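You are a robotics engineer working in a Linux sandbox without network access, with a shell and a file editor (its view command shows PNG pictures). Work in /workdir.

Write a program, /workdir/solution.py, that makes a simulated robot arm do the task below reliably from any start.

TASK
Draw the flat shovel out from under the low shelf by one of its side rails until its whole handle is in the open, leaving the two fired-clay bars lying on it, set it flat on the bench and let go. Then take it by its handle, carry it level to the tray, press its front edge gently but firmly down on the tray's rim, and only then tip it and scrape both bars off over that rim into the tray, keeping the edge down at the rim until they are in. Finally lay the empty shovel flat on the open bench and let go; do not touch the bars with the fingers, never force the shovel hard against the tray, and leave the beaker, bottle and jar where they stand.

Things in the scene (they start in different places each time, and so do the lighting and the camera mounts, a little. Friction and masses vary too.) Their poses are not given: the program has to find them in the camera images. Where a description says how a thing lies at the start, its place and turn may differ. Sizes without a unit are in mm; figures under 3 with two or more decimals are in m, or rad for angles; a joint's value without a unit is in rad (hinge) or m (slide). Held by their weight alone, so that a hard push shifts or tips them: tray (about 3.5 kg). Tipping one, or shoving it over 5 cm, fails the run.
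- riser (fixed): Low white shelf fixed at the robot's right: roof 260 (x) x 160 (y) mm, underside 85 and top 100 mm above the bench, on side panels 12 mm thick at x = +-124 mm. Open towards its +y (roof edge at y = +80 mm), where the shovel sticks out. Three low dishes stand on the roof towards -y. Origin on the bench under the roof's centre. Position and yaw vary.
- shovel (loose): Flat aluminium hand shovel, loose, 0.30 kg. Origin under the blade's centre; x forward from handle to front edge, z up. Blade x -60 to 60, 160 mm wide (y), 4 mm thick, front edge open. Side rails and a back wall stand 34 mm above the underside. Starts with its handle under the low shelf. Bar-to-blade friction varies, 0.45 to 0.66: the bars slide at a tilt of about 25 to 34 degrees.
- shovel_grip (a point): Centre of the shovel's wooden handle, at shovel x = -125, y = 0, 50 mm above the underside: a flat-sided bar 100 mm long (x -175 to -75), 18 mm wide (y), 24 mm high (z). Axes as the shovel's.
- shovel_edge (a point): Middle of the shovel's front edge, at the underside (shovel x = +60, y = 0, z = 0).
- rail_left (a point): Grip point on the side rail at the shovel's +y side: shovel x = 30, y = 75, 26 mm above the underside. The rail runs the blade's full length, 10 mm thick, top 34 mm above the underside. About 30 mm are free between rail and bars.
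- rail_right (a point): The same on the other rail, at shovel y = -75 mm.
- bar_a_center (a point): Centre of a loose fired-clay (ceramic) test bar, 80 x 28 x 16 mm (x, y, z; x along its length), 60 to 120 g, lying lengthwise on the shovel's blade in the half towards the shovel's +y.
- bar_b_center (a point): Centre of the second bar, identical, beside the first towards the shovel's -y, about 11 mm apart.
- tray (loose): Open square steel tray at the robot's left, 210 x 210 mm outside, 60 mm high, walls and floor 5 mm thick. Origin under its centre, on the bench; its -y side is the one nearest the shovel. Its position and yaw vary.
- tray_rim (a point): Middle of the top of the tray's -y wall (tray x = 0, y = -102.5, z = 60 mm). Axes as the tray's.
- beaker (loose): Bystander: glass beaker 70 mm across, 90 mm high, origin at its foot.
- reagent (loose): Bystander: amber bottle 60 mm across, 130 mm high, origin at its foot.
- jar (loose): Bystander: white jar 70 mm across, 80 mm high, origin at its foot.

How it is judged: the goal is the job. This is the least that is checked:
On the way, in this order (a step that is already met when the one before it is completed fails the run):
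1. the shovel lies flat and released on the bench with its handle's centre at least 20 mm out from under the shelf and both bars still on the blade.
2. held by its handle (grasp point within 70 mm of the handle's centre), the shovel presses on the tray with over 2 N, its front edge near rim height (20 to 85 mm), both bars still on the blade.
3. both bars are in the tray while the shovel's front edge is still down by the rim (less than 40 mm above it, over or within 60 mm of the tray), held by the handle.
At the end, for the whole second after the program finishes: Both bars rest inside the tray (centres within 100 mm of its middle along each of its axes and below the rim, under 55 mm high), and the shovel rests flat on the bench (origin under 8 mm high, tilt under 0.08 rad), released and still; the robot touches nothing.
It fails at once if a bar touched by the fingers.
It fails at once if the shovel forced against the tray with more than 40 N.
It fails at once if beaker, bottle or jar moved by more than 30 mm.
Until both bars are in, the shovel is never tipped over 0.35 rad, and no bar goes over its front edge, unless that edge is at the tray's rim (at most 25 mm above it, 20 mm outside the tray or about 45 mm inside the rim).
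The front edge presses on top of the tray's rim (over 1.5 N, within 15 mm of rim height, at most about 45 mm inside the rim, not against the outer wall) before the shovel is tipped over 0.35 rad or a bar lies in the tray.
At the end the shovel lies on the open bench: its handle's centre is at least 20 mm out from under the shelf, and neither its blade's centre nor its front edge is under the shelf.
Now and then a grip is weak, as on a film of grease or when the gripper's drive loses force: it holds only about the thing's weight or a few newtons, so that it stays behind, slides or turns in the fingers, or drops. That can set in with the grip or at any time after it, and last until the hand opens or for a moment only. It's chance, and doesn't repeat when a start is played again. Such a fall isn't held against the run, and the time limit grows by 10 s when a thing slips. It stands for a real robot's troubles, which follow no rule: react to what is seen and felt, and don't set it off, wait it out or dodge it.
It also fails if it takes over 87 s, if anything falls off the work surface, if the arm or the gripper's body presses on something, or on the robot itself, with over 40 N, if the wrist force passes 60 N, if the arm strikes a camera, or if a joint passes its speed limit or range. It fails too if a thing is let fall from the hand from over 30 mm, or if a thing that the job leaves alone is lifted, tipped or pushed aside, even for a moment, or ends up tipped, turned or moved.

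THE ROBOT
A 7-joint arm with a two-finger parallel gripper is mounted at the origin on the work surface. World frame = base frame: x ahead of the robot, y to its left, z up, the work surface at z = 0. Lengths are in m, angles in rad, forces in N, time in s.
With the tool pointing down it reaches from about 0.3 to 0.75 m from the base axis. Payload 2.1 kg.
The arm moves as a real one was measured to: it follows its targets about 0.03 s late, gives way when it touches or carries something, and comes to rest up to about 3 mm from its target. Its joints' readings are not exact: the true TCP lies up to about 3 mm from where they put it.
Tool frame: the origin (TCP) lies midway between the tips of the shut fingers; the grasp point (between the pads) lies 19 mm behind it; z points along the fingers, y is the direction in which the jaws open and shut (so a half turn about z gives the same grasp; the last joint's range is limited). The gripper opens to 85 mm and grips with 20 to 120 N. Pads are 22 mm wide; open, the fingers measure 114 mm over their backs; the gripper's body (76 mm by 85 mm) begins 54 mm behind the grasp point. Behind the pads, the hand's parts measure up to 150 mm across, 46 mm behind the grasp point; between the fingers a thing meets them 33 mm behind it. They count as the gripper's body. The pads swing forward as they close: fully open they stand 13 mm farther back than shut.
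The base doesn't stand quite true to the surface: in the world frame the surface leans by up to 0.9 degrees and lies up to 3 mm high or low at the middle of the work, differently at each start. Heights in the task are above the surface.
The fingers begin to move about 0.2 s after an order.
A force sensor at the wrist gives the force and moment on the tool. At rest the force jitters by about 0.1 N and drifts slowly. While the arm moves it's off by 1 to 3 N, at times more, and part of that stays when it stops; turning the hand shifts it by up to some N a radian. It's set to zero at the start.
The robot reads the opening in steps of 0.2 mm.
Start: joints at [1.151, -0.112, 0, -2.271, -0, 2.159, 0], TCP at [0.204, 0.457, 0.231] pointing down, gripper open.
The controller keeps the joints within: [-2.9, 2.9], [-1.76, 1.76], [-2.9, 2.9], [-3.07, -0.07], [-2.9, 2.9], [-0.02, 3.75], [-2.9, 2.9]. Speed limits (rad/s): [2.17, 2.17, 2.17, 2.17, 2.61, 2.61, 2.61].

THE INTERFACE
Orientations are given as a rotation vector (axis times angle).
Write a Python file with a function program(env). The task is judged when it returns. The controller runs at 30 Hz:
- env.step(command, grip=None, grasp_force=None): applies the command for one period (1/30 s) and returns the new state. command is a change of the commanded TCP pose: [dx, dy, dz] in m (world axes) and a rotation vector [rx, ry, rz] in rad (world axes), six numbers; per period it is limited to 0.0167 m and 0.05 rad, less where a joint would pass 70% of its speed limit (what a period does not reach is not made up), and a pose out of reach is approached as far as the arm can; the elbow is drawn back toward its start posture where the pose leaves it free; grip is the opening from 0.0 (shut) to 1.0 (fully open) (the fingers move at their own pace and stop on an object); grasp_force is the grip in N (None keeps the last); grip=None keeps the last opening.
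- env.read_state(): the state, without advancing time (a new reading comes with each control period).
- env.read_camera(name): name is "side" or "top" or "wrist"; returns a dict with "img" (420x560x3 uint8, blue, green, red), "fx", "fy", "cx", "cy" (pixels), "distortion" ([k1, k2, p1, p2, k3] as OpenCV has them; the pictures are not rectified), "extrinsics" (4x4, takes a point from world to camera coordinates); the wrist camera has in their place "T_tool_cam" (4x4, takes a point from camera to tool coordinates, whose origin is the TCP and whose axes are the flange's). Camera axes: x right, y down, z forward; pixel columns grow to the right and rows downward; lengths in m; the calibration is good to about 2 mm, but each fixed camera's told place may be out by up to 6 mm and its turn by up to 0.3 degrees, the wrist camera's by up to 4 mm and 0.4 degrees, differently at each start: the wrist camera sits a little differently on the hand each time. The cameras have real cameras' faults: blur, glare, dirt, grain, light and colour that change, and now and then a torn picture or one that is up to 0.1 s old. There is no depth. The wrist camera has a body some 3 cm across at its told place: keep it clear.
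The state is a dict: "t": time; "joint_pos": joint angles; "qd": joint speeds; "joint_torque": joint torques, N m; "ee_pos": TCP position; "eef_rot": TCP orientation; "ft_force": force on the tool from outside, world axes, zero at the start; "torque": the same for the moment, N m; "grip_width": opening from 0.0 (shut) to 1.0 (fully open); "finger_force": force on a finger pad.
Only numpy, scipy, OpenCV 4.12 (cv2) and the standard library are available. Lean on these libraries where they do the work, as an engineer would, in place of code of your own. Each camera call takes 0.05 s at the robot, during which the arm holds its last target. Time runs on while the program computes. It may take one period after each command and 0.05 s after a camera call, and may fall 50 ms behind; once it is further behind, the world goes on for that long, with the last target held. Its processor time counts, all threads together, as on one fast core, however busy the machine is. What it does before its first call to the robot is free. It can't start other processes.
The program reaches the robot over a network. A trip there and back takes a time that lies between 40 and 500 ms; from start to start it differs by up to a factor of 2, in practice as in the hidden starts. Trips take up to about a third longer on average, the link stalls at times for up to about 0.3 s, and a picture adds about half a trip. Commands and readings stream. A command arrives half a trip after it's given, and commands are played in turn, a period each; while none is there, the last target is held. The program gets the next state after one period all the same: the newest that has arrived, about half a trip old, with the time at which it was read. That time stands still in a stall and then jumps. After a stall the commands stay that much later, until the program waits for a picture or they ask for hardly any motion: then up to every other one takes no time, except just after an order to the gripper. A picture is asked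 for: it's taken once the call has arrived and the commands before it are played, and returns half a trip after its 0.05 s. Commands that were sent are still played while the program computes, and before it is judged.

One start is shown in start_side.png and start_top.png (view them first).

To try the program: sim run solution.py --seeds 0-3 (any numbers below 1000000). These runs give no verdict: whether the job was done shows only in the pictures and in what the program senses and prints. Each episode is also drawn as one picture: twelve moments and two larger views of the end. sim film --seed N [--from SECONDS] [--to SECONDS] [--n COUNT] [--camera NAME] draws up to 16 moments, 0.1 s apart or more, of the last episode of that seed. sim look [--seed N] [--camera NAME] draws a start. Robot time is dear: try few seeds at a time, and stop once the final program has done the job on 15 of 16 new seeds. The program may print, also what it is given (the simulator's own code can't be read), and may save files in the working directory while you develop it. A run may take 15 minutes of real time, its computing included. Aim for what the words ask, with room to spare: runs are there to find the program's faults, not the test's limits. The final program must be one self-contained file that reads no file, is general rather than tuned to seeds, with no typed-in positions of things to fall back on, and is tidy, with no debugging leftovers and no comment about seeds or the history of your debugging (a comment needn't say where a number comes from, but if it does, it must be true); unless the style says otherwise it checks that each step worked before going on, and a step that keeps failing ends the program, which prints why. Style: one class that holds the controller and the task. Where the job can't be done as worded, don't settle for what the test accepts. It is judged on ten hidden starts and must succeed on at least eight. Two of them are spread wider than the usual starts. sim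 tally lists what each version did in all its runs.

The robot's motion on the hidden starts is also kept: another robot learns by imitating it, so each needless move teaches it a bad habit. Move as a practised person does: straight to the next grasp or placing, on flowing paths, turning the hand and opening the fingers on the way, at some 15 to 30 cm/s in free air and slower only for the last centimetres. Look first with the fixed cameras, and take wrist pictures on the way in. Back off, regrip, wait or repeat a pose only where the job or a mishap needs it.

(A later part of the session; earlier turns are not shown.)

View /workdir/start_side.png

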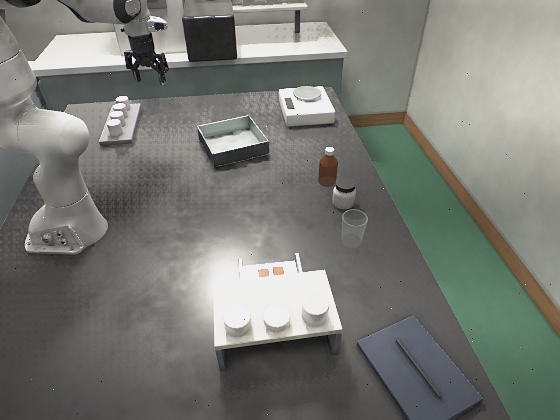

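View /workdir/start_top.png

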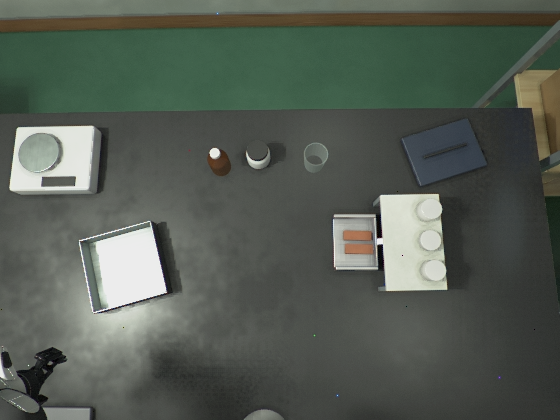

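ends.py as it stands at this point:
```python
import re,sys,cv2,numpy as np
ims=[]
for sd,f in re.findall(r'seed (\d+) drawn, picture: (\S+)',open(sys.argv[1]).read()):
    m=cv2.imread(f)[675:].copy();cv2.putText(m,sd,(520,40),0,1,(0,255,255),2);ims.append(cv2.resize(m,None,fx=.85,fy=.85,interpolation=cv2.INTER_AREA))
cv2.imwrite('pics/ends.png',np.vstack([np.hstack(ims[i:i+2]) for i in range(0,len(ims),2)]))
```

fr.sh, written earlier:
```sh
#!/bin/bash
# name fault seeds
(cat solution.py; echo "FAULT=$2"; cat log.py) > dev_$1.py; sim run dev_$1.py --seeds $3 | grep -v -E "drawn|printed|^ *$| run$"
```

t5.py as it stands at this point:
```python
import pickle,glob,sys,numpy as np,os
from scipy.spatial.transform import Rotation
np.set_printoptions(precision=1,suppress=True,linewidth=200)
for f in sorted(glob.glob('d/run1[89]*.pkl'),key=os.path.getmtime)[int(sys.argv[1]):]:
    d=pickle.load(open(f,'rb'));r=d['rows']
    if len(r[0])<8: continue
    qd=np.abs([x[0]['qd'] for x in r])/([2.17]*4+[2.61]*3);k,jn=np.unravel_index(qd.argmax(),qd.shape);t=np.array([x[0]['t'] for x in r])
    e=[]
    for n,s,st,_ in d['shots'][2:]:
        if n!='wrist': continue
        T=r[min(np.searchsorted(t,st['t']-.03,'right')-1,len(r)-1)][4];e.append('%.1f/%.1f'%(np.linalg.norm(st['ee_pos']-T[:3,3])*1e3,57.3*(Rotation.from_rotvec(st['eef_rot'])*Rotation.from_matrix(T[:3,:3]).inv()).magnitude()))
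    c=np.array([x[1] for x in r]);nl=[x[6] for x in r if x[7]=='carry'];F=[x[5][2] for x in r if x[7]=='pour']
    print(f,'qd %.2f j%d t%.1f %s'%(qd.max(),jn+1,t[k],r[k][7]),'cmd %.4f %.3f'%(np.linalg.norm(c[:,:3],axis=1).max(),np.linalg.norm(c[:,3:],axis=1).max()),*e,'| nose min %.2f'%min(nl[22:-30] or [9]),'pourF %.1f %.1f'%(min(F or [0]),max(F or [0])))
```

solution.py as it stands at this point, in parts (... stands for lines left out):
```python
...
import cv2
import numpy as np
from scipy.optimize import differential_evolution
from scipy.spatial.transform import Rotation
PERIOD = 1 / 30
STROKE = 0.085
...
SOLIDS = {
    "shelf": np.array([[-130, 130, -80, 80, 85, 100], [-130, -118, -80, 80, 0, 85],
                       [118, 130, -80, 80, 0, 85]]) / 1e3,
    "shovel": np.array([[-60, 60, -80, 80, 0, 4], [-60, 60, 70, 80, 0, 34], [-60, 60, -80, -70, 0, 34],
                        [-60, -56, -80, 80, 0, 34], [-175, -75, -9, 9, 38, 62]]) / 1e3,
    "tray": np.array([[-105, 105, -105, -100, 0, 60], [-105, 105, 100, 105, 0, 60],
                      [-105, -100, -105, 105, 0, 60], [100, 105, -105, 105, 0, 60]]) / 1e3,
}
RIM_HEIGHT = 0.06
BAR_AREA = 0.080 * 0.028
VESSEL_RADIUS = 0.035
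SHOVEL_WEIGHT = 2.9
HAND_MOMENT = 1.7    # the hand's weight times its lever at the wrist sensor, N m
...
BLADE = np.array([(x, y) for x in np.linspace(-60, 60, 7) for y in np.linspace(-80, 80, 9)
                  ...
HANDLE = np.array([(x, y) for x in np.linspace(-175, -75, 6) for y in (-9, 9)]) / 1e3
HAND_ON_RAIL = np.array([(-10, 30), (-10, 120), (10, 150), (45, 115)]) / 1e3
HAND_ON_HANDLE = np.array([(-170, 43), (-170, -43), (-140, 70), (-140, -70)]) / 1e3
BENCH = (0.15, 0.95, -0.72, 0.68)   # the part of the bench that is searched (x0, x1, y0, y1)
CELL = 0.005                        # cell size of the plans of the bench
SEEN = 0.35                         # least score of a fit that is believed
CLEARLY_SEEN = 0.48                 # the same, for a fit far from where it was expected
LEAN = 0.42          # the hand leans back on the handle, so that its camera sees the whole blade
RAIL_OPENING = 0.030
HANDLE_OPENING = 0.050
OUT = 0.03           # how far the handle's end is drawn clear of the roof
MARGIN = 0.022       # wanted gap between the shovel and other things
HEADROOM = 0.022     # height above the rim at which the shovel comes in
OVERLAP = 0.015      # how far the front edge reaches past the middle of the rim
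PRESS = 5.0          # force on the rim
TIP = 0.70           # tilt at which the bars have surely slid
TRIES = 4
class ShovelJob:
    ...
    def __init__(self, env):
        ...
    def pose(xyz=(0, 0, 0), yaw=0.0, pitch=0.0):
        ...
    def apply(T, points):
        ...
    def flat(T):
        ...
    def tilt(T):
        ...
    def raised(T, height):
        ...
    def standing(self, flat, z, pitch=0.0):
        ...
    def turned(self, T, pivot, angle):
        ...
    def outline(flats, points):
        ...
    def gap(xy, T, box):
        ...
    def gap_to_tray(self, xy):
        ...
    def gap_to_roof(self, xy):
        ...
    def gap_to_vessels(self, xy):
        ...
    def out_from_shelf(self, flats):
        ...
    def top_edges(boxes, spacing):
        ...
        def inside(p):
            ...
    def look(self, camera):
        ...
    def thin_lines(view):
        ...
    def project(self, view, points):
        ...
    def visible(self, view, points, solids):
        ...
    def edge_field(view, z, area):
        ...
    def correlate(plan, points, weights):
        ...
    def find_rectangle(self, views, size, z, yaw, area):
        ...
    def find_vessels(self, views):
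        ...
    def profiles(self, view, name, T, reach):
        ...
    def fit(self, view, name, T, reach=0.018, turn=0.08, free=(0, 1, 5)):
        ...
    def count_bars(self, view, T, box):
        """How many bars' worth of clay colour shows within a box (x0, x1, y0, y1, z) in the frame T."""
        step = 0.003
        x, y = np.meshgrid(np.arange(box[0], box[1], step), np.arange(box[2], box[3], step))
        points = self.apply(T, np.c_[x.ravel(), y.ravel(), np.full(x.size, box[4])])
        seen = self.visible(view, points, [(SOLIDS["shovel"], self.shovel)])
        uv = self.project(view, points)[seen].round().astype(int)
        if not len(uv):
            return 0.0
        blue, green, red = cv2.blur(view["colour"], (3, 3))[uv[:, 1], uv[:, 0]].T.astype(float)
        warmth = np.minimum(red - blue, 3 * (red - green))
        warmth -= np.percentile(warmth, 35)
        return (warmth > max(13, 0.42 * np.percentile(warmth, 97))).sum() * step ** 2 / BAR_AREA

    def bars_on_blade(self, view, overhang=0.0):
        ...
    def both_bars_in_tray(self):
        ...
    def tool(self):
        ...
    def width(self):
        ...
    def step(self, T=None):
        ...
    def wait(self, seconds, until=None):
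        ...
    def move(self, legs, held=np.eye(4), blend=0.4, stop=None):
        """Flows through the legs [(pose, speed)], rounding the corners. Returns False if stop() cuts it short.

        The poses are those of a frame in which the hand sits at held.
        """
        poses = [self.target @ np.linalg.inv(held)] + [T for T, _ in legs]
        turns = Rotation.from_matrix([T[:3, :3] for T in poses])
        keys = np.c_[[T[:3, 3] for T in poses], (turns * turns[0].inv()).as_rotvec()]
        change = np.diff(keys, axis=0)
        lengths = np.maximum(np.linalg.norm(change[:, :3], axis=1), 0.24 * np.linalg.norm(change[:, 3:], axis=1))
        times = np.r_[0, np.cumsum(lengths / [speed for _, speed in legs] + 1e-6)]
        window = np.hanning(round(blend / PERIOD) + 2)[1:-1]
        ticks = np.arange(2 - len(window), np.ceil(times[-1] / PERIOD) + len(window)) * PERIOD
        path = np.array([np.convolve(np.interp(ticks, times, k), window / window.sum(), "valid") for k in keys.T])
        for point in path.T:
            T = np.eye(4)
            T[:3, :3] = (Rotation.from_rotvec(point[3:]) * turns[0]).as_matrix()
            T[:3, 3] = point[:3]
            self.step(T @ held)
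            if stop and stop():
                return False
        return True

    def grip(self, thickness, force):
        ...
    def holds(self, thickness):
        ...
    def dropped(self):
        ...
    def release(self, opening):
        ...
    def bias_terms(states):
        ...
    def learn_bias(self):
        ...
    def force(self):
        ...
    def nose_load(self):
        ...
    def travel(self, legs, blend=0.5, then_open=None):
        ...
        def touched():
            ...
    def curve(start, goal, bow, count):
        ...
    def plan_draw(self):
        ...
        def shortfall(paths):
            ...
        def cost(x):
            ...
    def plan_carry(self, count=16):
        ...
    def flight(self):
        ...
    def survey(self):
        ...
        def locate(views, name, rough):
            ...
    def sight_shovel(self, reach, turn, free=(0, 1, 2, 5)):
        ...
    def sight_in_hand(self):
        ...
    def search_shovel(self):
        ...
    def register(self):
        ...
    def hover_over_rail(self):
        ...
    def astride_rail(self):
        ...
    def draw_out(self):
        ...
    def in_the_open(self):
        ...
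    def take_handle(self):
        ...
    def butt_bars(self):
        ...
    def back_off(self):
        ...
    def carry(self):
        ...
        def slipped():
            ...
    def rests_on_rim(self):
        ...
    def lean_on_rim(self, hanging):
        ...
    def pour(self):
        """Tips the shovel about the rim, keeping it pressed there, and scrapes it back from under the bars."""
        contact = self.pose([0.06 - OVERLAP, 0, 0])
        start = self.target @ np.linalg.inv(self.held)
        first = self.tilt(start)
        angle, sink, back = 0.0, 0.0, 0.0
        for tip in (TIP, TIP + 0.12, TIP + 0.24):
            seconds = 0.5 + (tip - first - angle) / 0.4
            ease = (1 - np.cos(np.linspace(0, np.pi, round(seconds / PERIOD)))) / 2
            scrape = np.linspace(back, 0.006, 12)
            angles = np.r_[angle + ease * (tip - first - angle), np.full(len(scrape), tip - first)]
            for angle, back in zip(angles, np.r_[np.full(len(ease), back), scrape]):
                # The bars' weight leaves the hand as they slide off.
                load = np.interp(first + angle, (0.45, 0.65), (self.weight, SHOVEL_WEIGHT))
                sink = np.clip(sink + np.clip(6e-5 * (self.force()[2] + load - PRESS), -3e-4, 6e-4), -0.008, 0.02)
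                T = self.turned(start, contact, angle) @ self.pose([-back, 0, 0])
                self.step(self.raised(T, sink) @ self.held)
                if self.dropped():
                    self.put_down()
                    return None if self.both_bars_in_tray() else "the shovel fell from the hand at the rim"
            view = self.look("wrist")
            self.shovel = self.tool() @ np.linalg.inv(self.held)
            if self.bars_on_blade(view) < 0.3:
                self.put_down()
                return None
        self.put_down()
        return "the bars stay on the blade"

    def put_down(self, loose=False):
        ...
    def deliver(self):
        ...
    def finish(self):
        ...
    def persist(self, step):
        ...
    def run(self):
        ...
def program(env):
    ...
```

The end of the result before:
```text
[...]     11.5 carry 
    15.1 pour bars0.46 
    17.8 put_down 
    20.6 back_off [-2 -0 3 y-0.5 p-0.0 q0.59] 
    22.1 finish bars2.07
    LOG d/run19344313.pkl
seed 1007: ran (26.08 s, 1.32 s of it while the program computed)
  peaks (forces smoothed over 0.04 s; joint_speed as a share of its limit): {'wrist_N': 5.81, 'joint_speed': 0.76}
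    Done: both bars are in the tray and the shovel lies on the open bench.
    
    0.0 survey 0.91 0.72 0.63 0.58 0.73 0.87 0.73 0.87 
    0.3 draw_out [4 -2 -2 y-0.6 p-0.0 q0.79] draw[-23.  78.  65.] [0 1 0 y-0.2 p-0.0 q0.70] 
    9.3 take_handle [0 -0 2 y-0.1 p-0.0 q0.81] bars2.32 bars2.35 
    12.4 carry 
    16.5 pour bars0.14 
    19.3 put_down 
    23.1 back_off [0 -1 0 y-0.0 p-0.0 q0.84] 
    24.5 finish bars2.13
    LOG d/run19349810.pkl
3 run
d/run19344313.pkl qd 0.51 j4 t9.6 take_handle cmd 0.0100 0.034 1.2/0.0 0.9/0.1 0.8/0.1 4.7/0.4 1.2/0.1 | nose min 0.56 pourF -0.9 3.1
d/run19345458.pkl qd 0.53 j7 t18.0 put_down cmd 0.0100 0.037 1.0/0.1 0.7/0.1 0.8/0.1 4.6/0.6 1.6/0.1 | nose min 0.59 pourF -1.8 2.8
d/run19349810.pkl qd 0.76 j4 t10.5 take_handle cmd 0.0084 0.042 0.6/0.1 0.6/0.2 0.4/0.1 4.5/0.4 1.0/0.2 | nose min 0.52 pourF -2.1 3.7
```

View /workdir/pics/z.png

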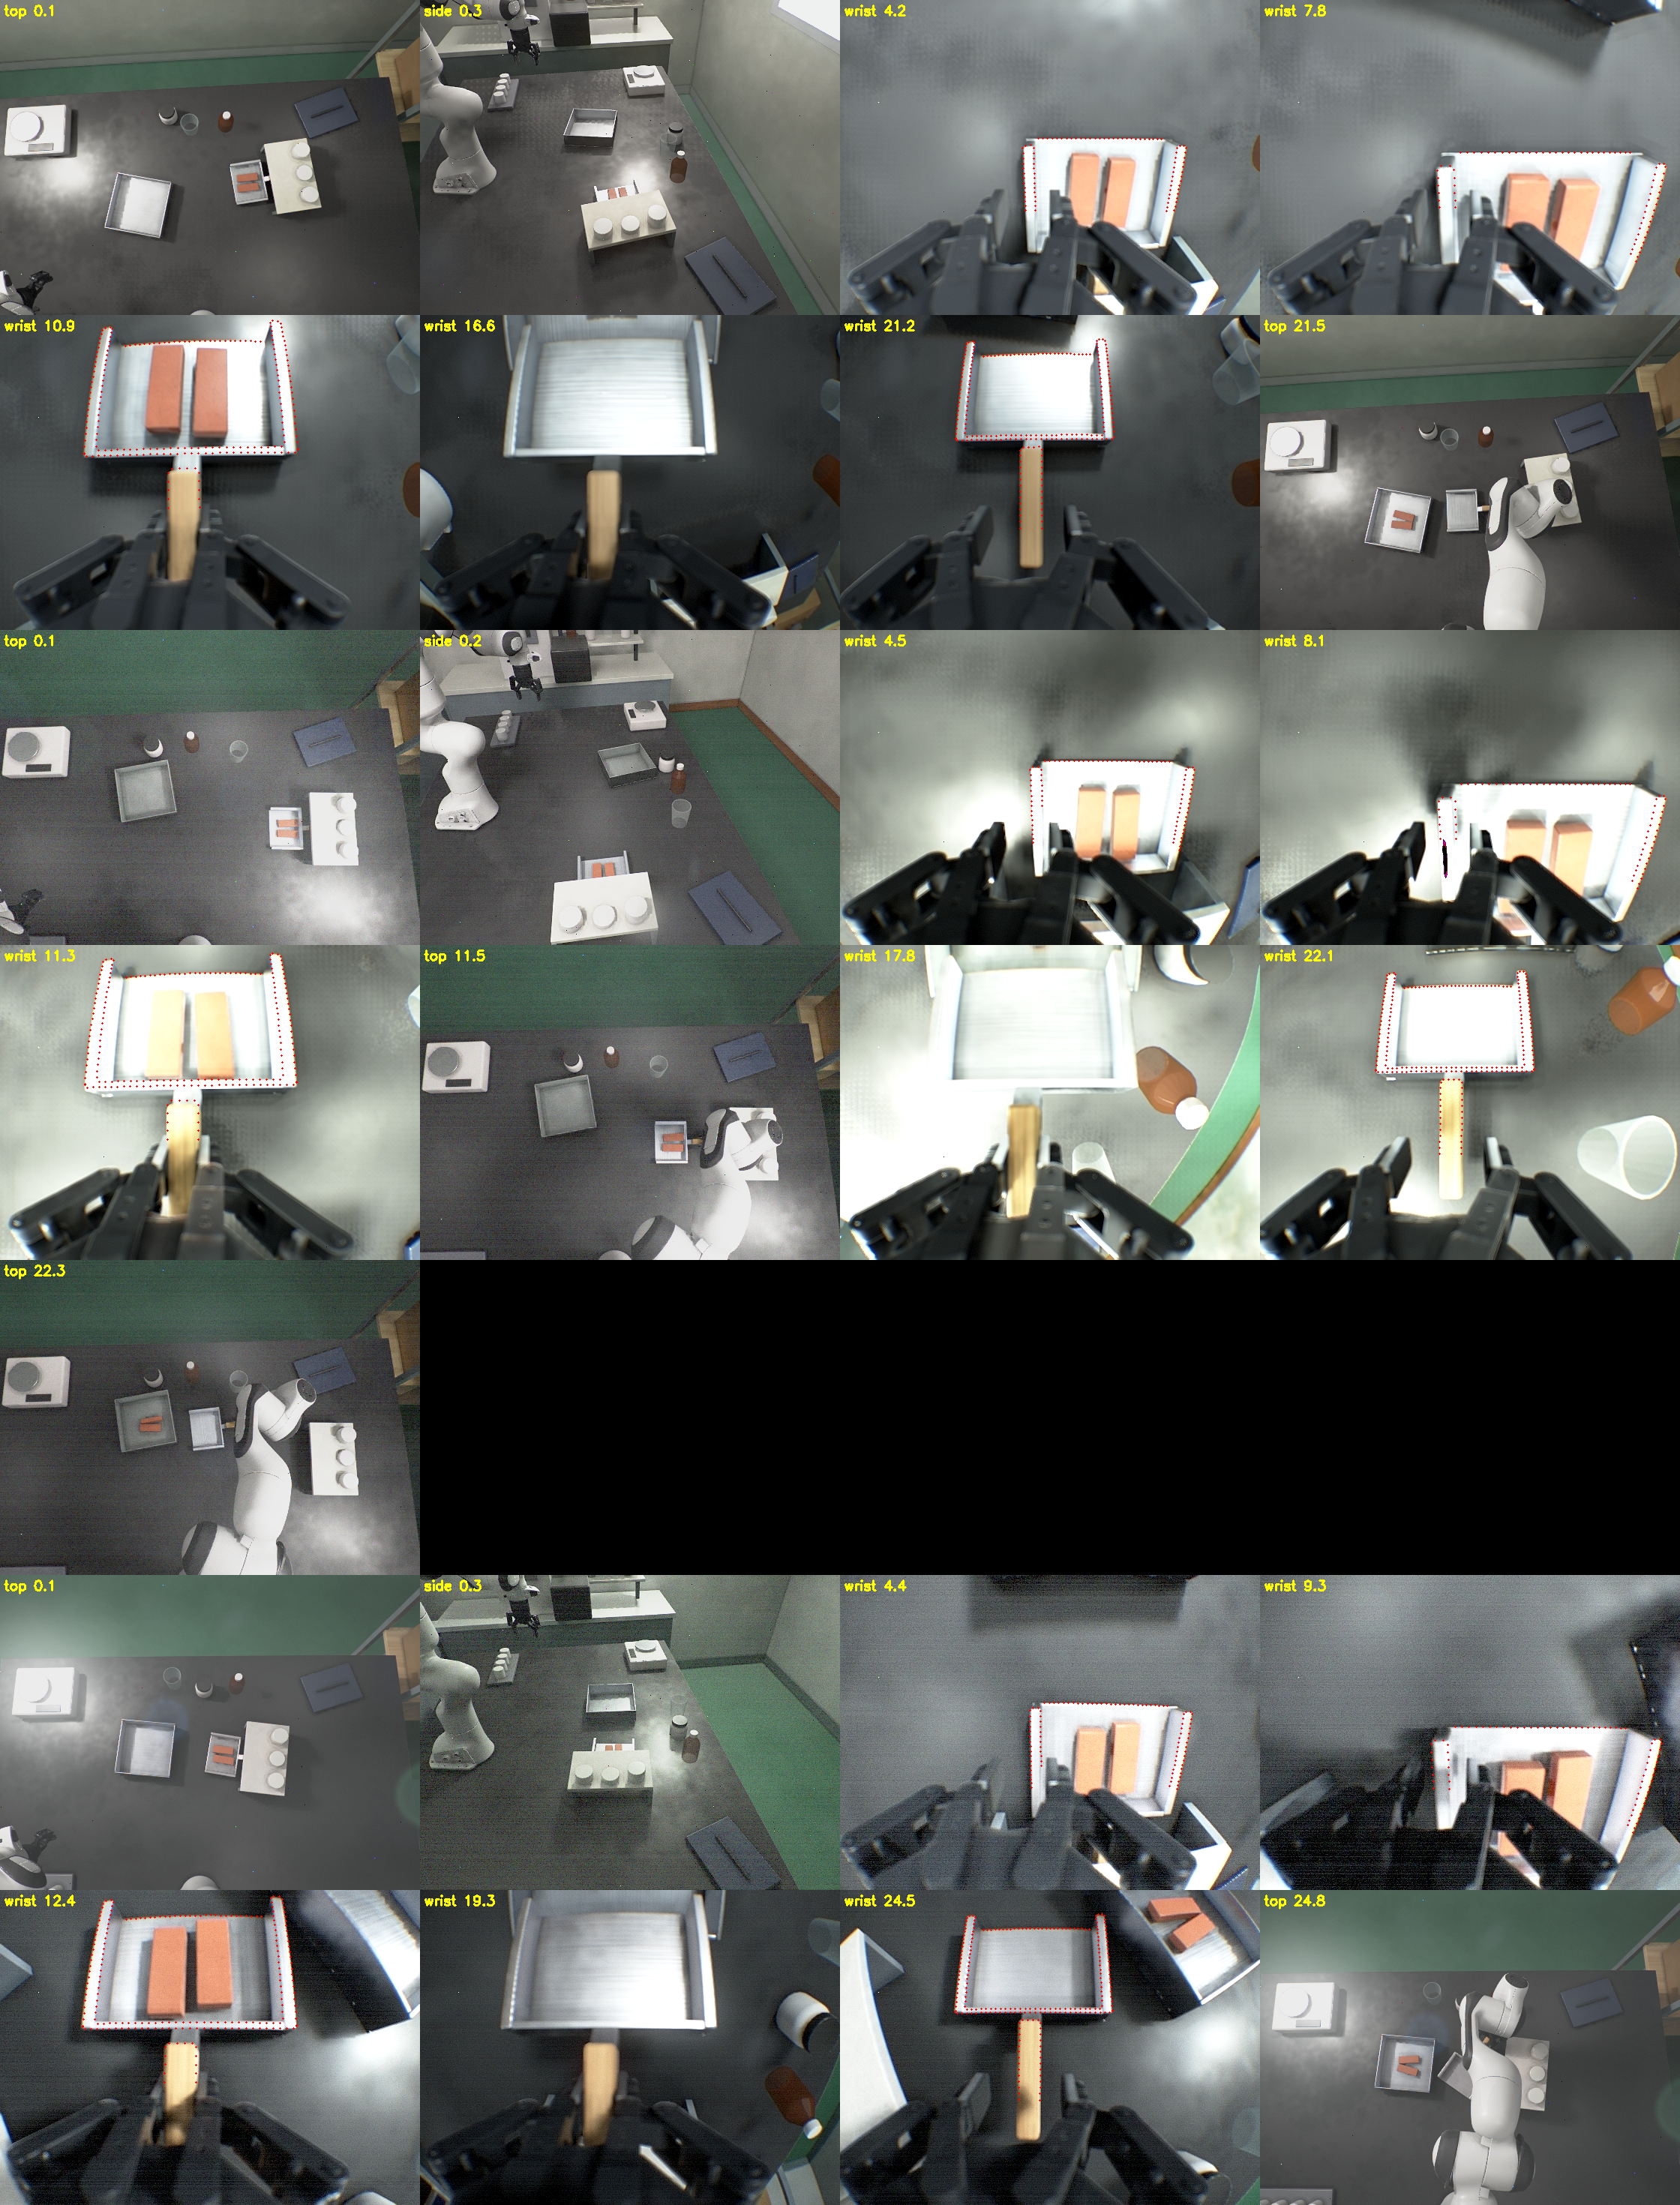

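```bash
cd /workdir; python3 - <<'E'
s=open('solution.py').read()
def R(a,b):
    global s
    assert s.count(a)==1,a
    s=s.replace(a,b)
R('''        warmth = np.minimum(red - blue, 3 * (red - green))
        warmth -= np.percentile(warmth, 35)
        return (warmth > max(13, 0.42 * np.percentile(warmth, 97))).sum() * step ** 2 / BAR_AREA
''','''        warmth = red - blue - max(0, np.percentile(red - blue, 35))
        clay = (warmth > max(22, 0.35 * np.percentile(warmth, 97))) & (red > green - 3)
        return clay.sum() * step ** 2 / BAR_AREA
''')
R('''        lengths = np.maximum(np.linalg.norm(change[:, :3], axis=1), 0.24 * np.linalg.norm(change[:, 3:], axis=1))
''','''        wrist = np.diff([self.apply(T @ held, [0, 0, -0.3]) for T in poses], axis=0)
        # Turning, and the swing it gives the wrist, also take time, or the joints could not keep up.
        lengths = np.linalg.norm([change[:, :3], 0.24 * change[:, 3:], 0.65 * wrist], axis=2).max(0)
''')
open('solution.py','w').write(s)
E
cat > t6.py <<'E'
import pickle,glob,os
from solution import *
class E:
    def read_state(_): return st
    def read_camera(_,n): return s
full,empty,tray=[],[],[]
for f in sorted(glob.glob('d/run1[89]*.pkl')):
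    d=pickle.load(open(f,'rb'));first=True
    for n,s,st,_ in d['shots']:
        if n=='wrist' and 15<st['grip_width']*85<17:
            j=ShovelJob(E());v=j.look(n);j.shovel=j.tool()@np.linalg.inv(j.on_handle);tl=j.tilt(j.shovel)
            if tl>.5: empty.append(j.bars_on_blade(v))
            elif first: full.append((j.bars_on_blade(v),j.bars_on_blade(v,.04)));first=False
    n,s,st,_=d['shots'][-1]
    if n=='top':
        j=ShovelJob(E());j.shovel=d['vars']['shovel'];tray.append(j.count_bars(j.look(n),d['vars']['tray'],(-.098,.098,-.098,.098,.02)))
np.set_printoptions(precision=2,suppress=True,linewidth=170);full=np.array(full)
print('full',np.sort(full[:,0]),'ends max',np.diff(full).max());print('empty',np.sort(empty));print('tray',np.sort(tray))
E
python3 t6.py
```

```text
full [1.67 1.68 1.93 1.94 2.08 2.08 2.09 2.09 2.13 2.13 2.14 2.15 2.2  2.22 2.23 2.23 2.23 2.23 2.24 2.27 2.28 2.29 2.3  2.31 2.31 2.31 2.31 2.31 2.32 2.33 2.34 2.36 2.36
 2.37 2.38 2.39 2.42] ends max 0.10848214285714253
empty [0.   0.   0.   0.   0.   0.   0.   0.   0.   0.   0.   0.   0.   0.   0.   0.   0.   0.   0.   0.   0.   0.   0.   0.   0.   0.   0.   0.   0.   0.01 0.02 0.05 0.06]
tray [0.   1.84 1.95 2.08 2.11 2.13 2.15 2.16 2.18 2.18 2.18 2.19 2.19 2.19 2.2  2.2  2.24 2.24 2.25 2.25 2.26 2.26 2.27 2.27 2.27 2.28 2.29 2.3  2.3  2.37 2.51]
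```

```bash
cd /workdir; python3 - <<'E'
s=open('solution.py').read()
a='''        return "the bars stay on the blade"'''
assert s.count(a)==1
s=s.replace(a,'''        return None if self.both_bars_in_tray() else "the bars stay on the blade"''')
open('solution.py','w').write(s)
E
sim run solution.py --seeds 2000-2007 | grep -v printed: | tee r2.txt | grep -v drawn; python3 ends.py r2.txt
```

View /workdir/pics/ends.png

```text
seed 2000: ran (24.72 s, 0.67 s of it while the program computed)
  peaks (forces smoothed over 0.04 s; joint_speed as a share of its limit): {'wrist_N': 6.79, 'joint_speed': 0.52}
    Done: both bars are in the tray and the shovel lies on the open bench.
seed 2001: ran (23.18 s, 0.68 s of it while the program computed)
  peaks (forces smoothed over 0.04 s; joint_speed as a share of its limit): {'wrist_N': 10.06, 'joint_speed': 0.45}
    Done: both bars are in the tray and the shovel lies on the open bench.
seed 2002: ran (24.42 s, 0.65 s of it while the program computed)
  peaks (forces smoothed over 0.04 s; joint_speed as a share of its limit): {'wrist_N': 5.79, 'joint_speed': 0.53}
    6.4 s: the rail slipped from the fingers or the shovel was blocked
    Done: both bars are in the tray and the shovel lies on the open bench.
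seed 2003: ran (22.64 s, 0.8 s of it while the program computed)
  peaks (forces smoothed over 0.04 s; joint_speed as a share of its limit): {'wrist_N': 6.85, 'joint_speed': 0.52}
    Done: both bars are in the tray and the shovel lies on the open bench.
seed 2004: ran (26.11 s, 0.88 s of it while the program computed)
  peaks (forces smoothed over 0.04 s; joint_speed as a share of its limit): {'wrist_N': 6.18, 'joint_speed': 0.45}
    13.0 s: the grip on the handle has gone weak
    Done: both bars are in the tray and the shovel lies on the open bench.
seed 2005: ran (23.17 s, 0.92 s of it while the program computed)
  peaks (forces smoothed over 0.04 s; joint_speed as a share of its limit): {'wrist_N': 16.77, 'joint_speed': 0.46}
    Done: both bars are in the tray and the shovel lies on the open bench.
seed 2006: ran (22.34 s, 0.55 s of it while the program computed)
  peaks (forces smoothed over 0.04 s; joint_speed as a share of its limit): {'wrist_N': 8.11, 'joint_speed': 0.51}
    Done: both bars are in the tray and the shovel lies on the open bench.
seed 2007: ran (22.1 s, 0.7 s of it while the program computed)
  peaks (forces smoothed over 0.04 s; joint_speed as a share of its limit): {'wrist_N': 6.27, 'joint_speed': 0.47}
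    Done: both bars are in the tray and the shovel lies on the open bench.
8 run
```

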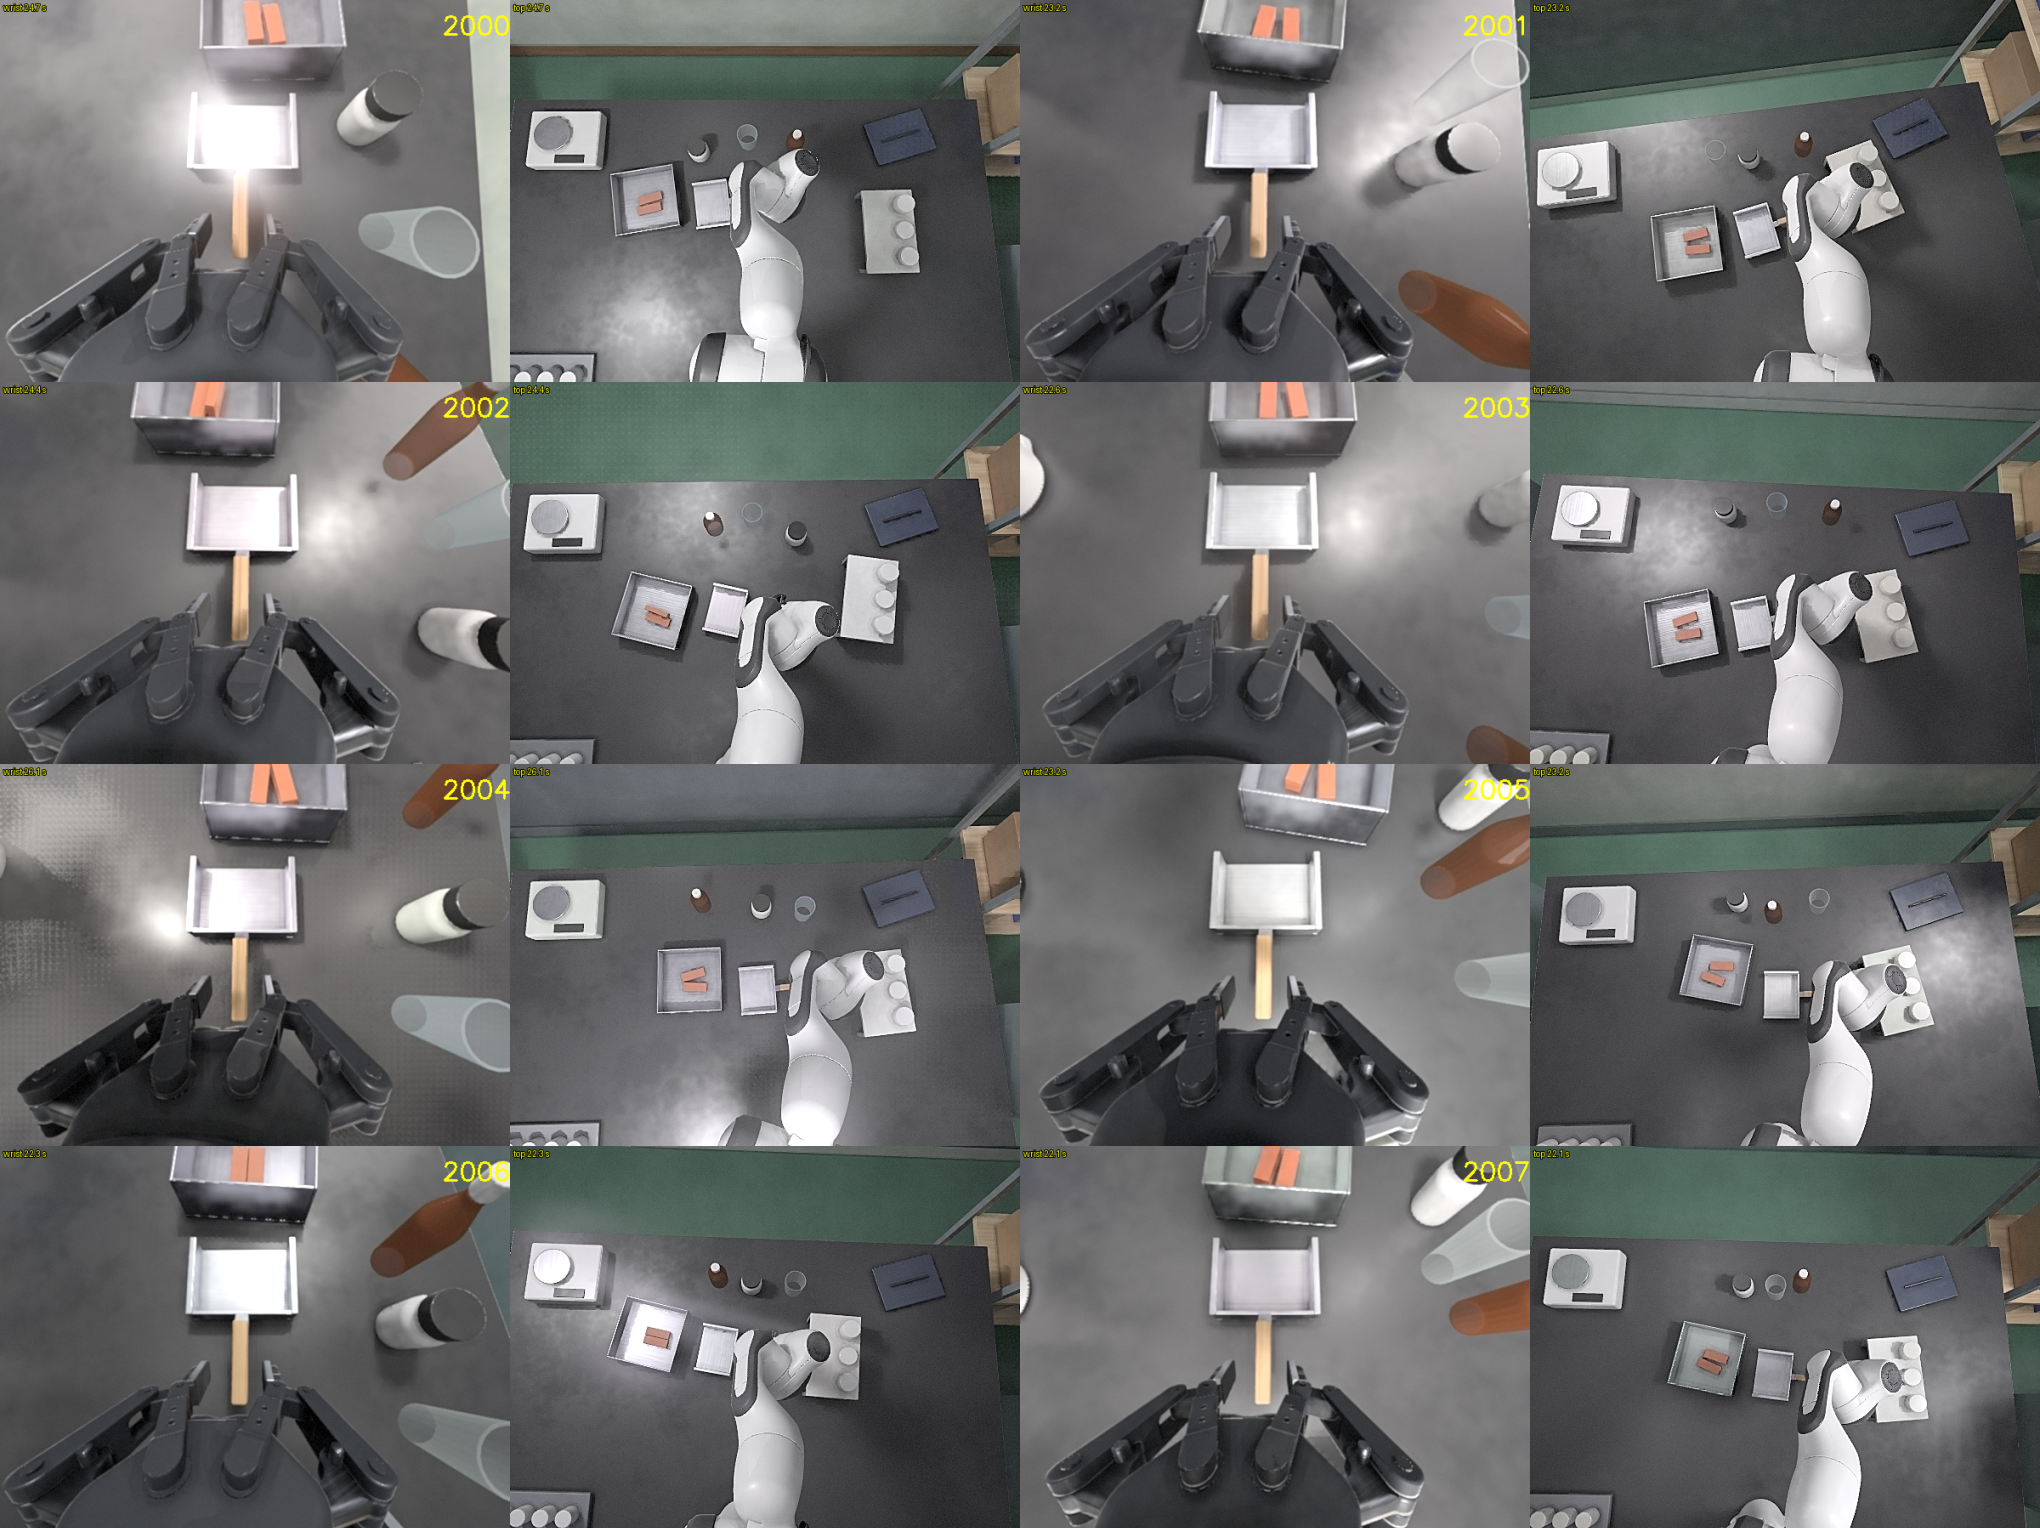

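```bash
cd /workdir; sim run solution.py --seeds 2008-2015 | grep -v printed: | tee r3.txt | grep -v drawn; python3 ends.py r3.txt; sim tally | tail -3; sim film --seed 2003 --from 13 --to 17.5 --n 16 --camera wrist | tee o1; cp $(grep -o '/workdir.*png' o1) pics/z.png
```

View /workdir/pics/ends.png

View /workdir/pics/z.png

```text
seed 2008: ran (23.62 s, 0.71 s of it while the program computed)
  peaks (forces smoothed over 0.04 s; joint_speed as a share of its limit): {'wrist_N': 9.72, 'joint_speed': 0.44}
    Done: both bars are in the tray and the shovel lies on the open bench.
seed 2009: ran (23.44 s, 1.83 s of it while the program computed)
  peaks (forces smoothed over 0.04 s; joint_speed as a share of its limit): {'wrist_N': 10.68, 'joint_speed': 0.49}
    Done: both bars are in the tray and the shovel lies on the open bench.
seed 2010: ran (27.37 s, 1.09 s of it while the program computed)
  peaks (forces smoothed over 0.04 s; joint_speed as a share of its limit): {'wrist_N': 7.78, 'joint_speed': 0.53}
    Done: both bars are in the tray and the shovel lies on the open bench.
seed 2011: ran (23.12 s, 0.52 s of it while the program computed)
  peaks (forces smoothed over 0.04 s; joint_speed as a share of its limit): {'wrist_N': 8.19, 'joint_speed': 0.45}
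    Done: both bars are in the tray and the shovel lies on the open bench.
seed 2012: ran (24.27 s, 1.74 s of it while the program computed)
  peaks (forces smoothed over 0.04 s; joint_speed as a share of its limit): {'wrist_N': 5.95, 'joint_speed': 0.47}
    Done: both bars are in the tray and the shovel lies on the open bench.
seed 2013: ran (23.15 s, 0.57 s of it while the program computed)
  peaks (forces smoothed over 0.04 s; joint_speed as a share of its limit): {'wrist_N': 14.72, 'joint_speed': 0.45}
    Done: both bars are in the tray and the shovel lies on the open bench.
seed 2014: ran (22.74 s, 1.1 s of it while the program computed)
  peaks (forces smoothed over 0.04 s; joint_speed as a share of its limit): {'wrist_N': 6.62, 'joint_speed': 0.43}
    Done: both bars are in the tray and the shovel lies on the open bench.
seed 2015: ran (26.81 s, 0.95 s of it while the program computed)
  peaks (forces smoothed over 0.04 s; joint_speed as a share of its limit): {'wrist_N': 6.02, 'joint_speed': 0.41}
    6.3 s: the rail slipped from the fingers or the shovel was blocked
    7.9 s: the rail slipped from the fingers or the shovel was blocked
    Done: both bars are in the tray and the shovel lies on the open bench.
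8 run
version 23, solution.py: 8 runs, on seeds 1000-1007; peak wrist force 11 N, highest fall 15 mm, largest shift of a thing to be left alone 0 mm
version 24, dev.py: 3 runs, on seeds 1003-1004,1007; peak wrist force 10 N, highest fall 14 mm, largest shift of a thing to be left alone 0 mm
version 25, solution.py as it stands: 16 runs, on seeds 2000-2015; peak wrist force 17 N, highest fall 17 mm, largest shift of a thing to be left alone 0 mm
picture: /workdir/pics/part_3_2003.png
```

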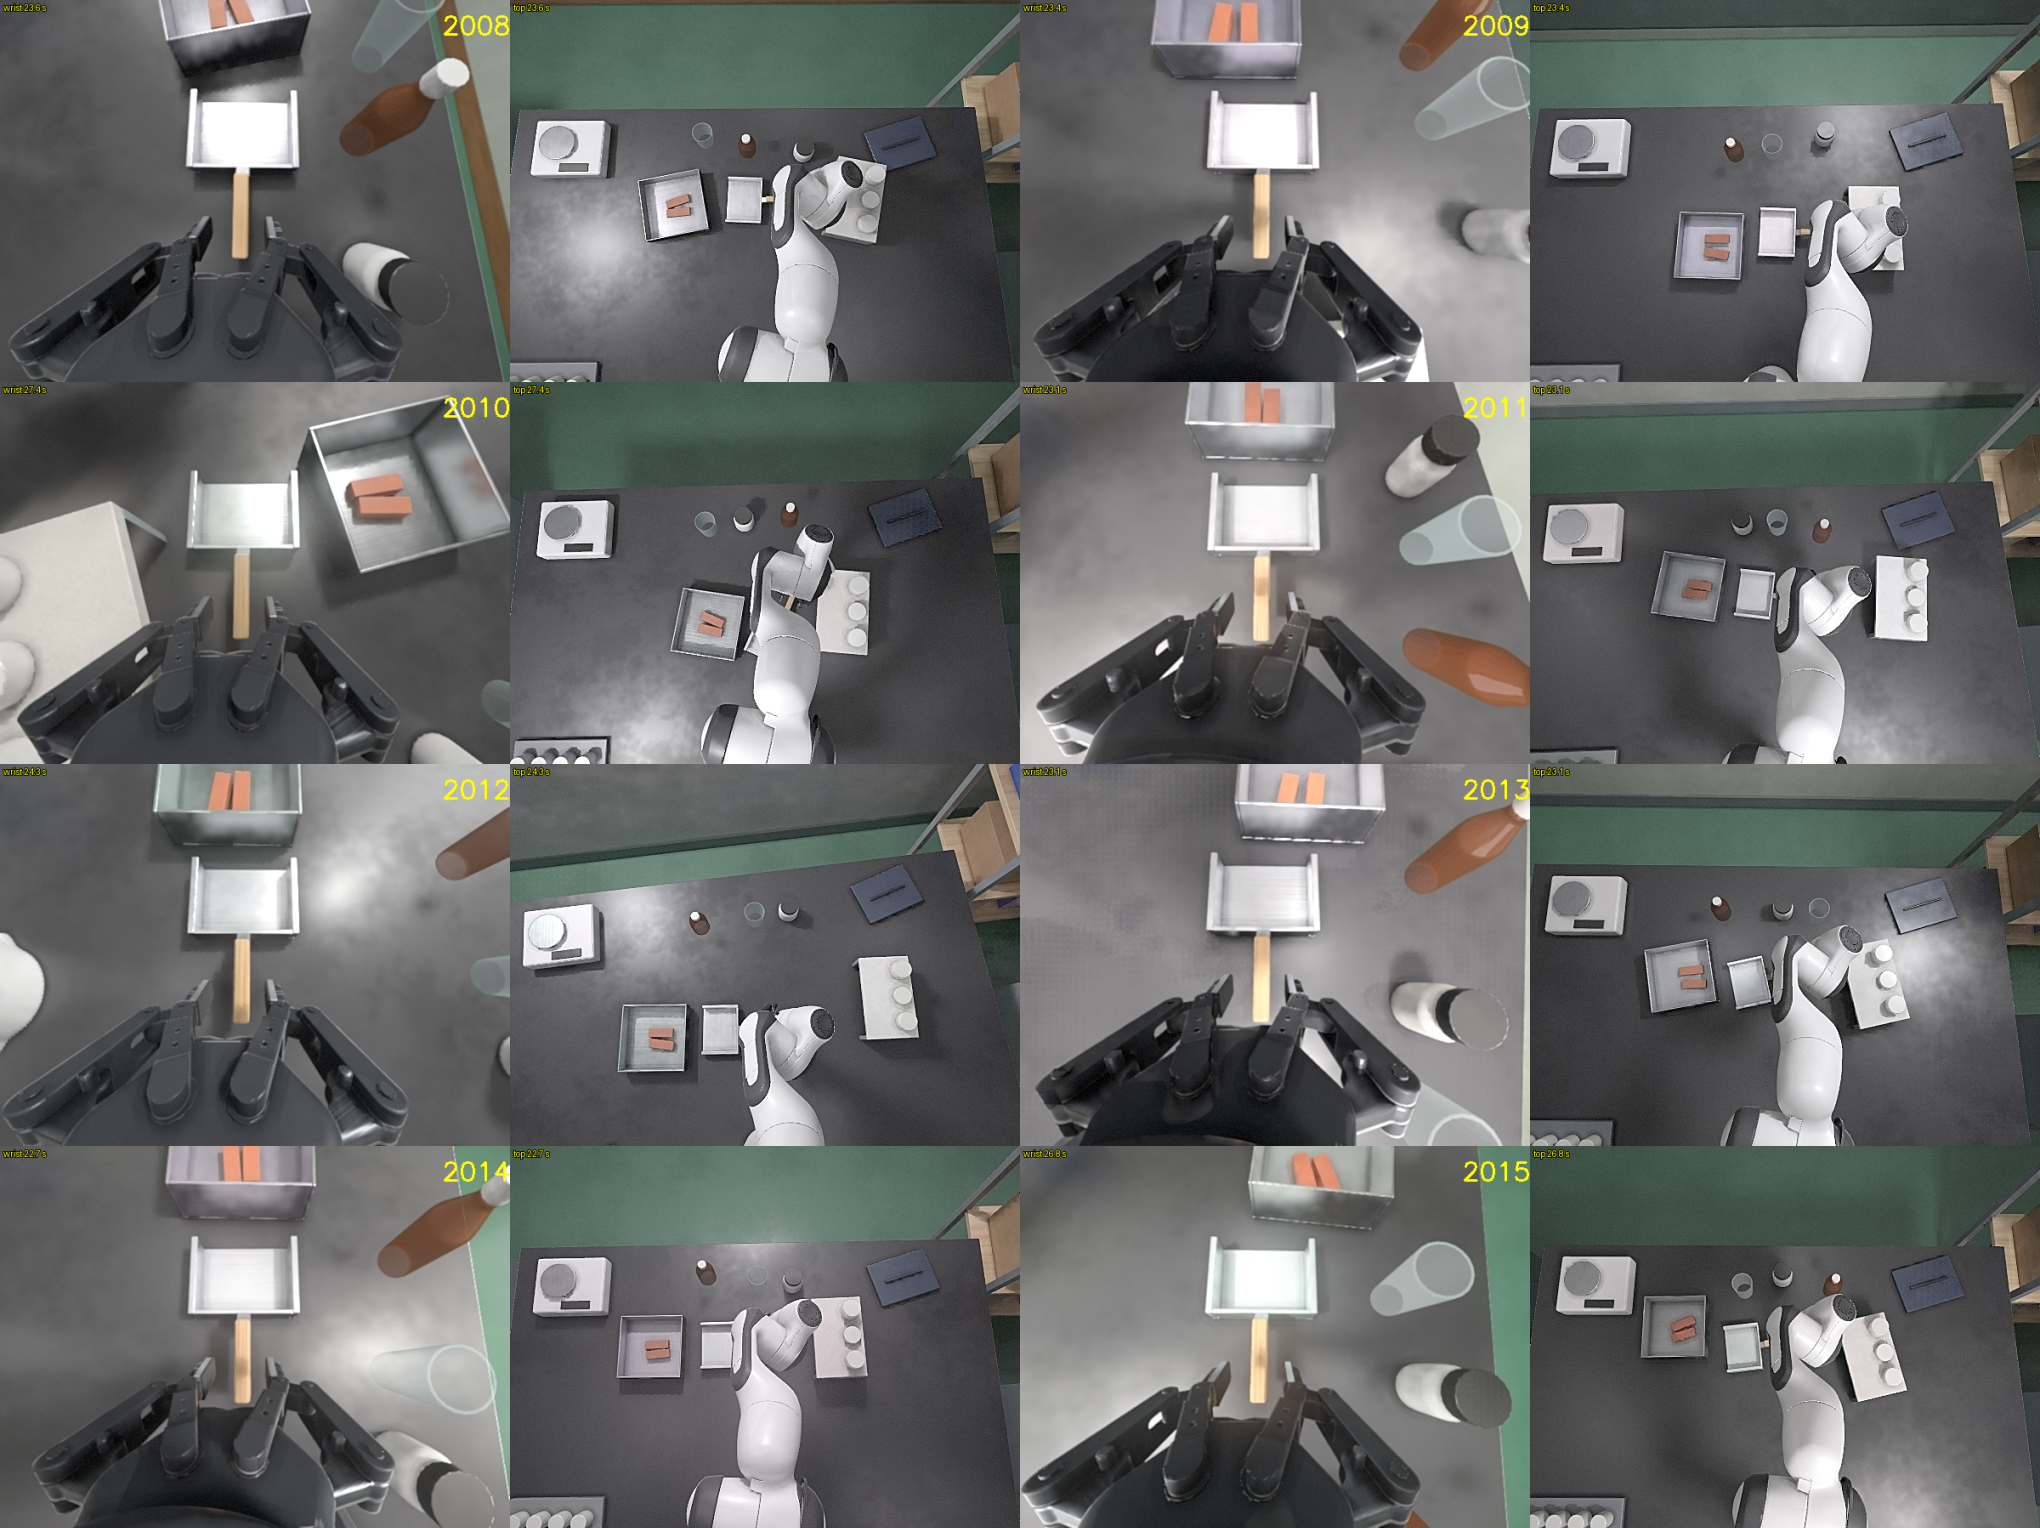

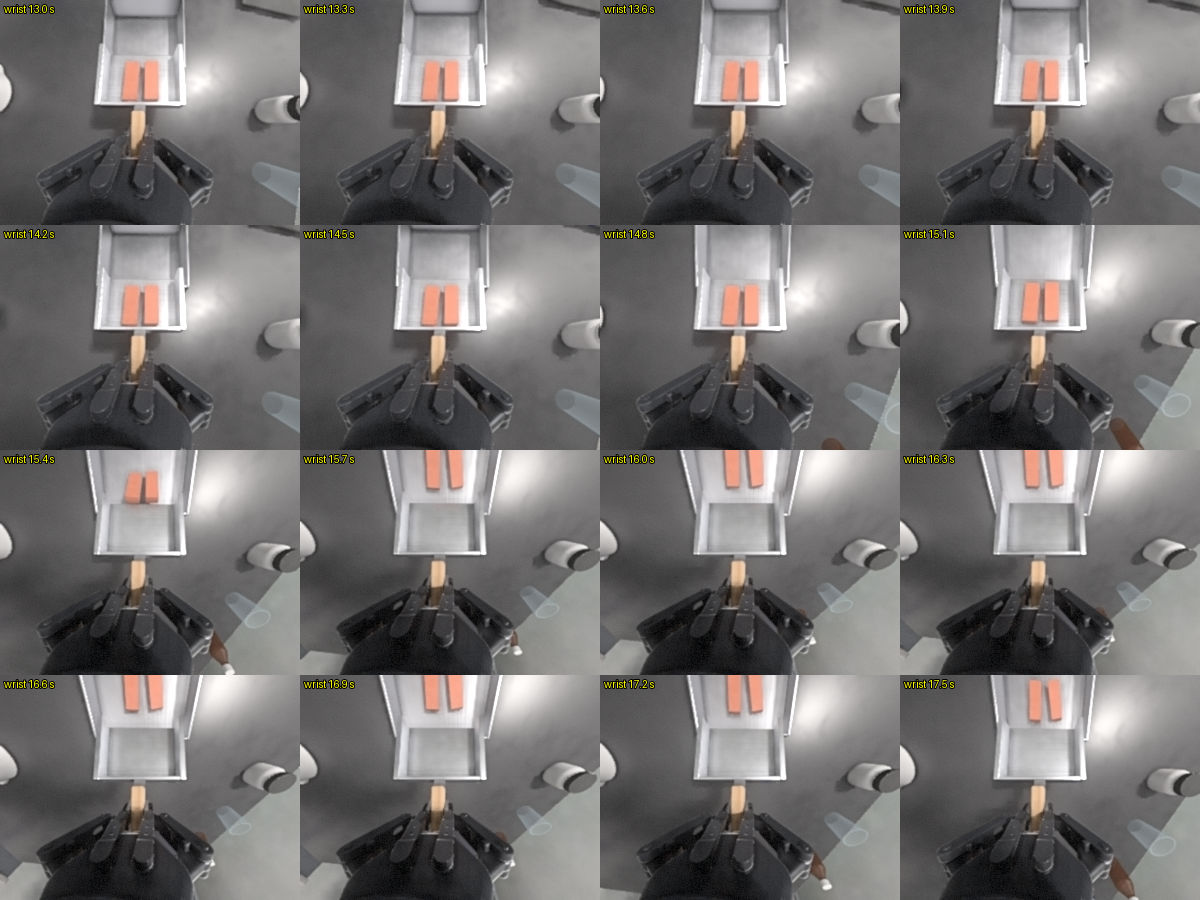

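```bash
cd /workdir; mkdir -p dev && mv ctl.py dev*.py ends.py fr.sh log.py mont.py probe.py show.py t?.py vis.py z.py o? r?.txt d dev/; rm -rf __pycache__; ls; grep -nE "seed|open\(|pickle|debug|^class |^import|^from|print" solution.py; wc -l solution.py; sim tally | tail -1
```

```text
dev
pics
solution.py
start_side.png
start_top.png
6:import cv2
7:import numpy as np
8:from scipy.optimize import differential_evolution
9:from scipy.spatial.transform import Rotation
53:class ShovelJob:
125:        """Least distance of an outline from a box's footprint; negative inside it."""
641:        if not self.in_the_open():
645:    def in_the_open(self):
799:        if not self.in_the_open():
807:        if not self.in_the_open():
816:            print(f"{self.state['t']:.1f} s: {trouble}")
825:            print("Done: both bars are in the tray and the shovel lies on the open bench.")
827:            print(f"Stopped: {reason}.")
831 solution.py
version 25, solution.py as it stands: 16 runs, on seeds 2000-2015; peak wrist force 17 N, highest fall 17 mm, largest shift of a thing to be left alone 0 mm
```

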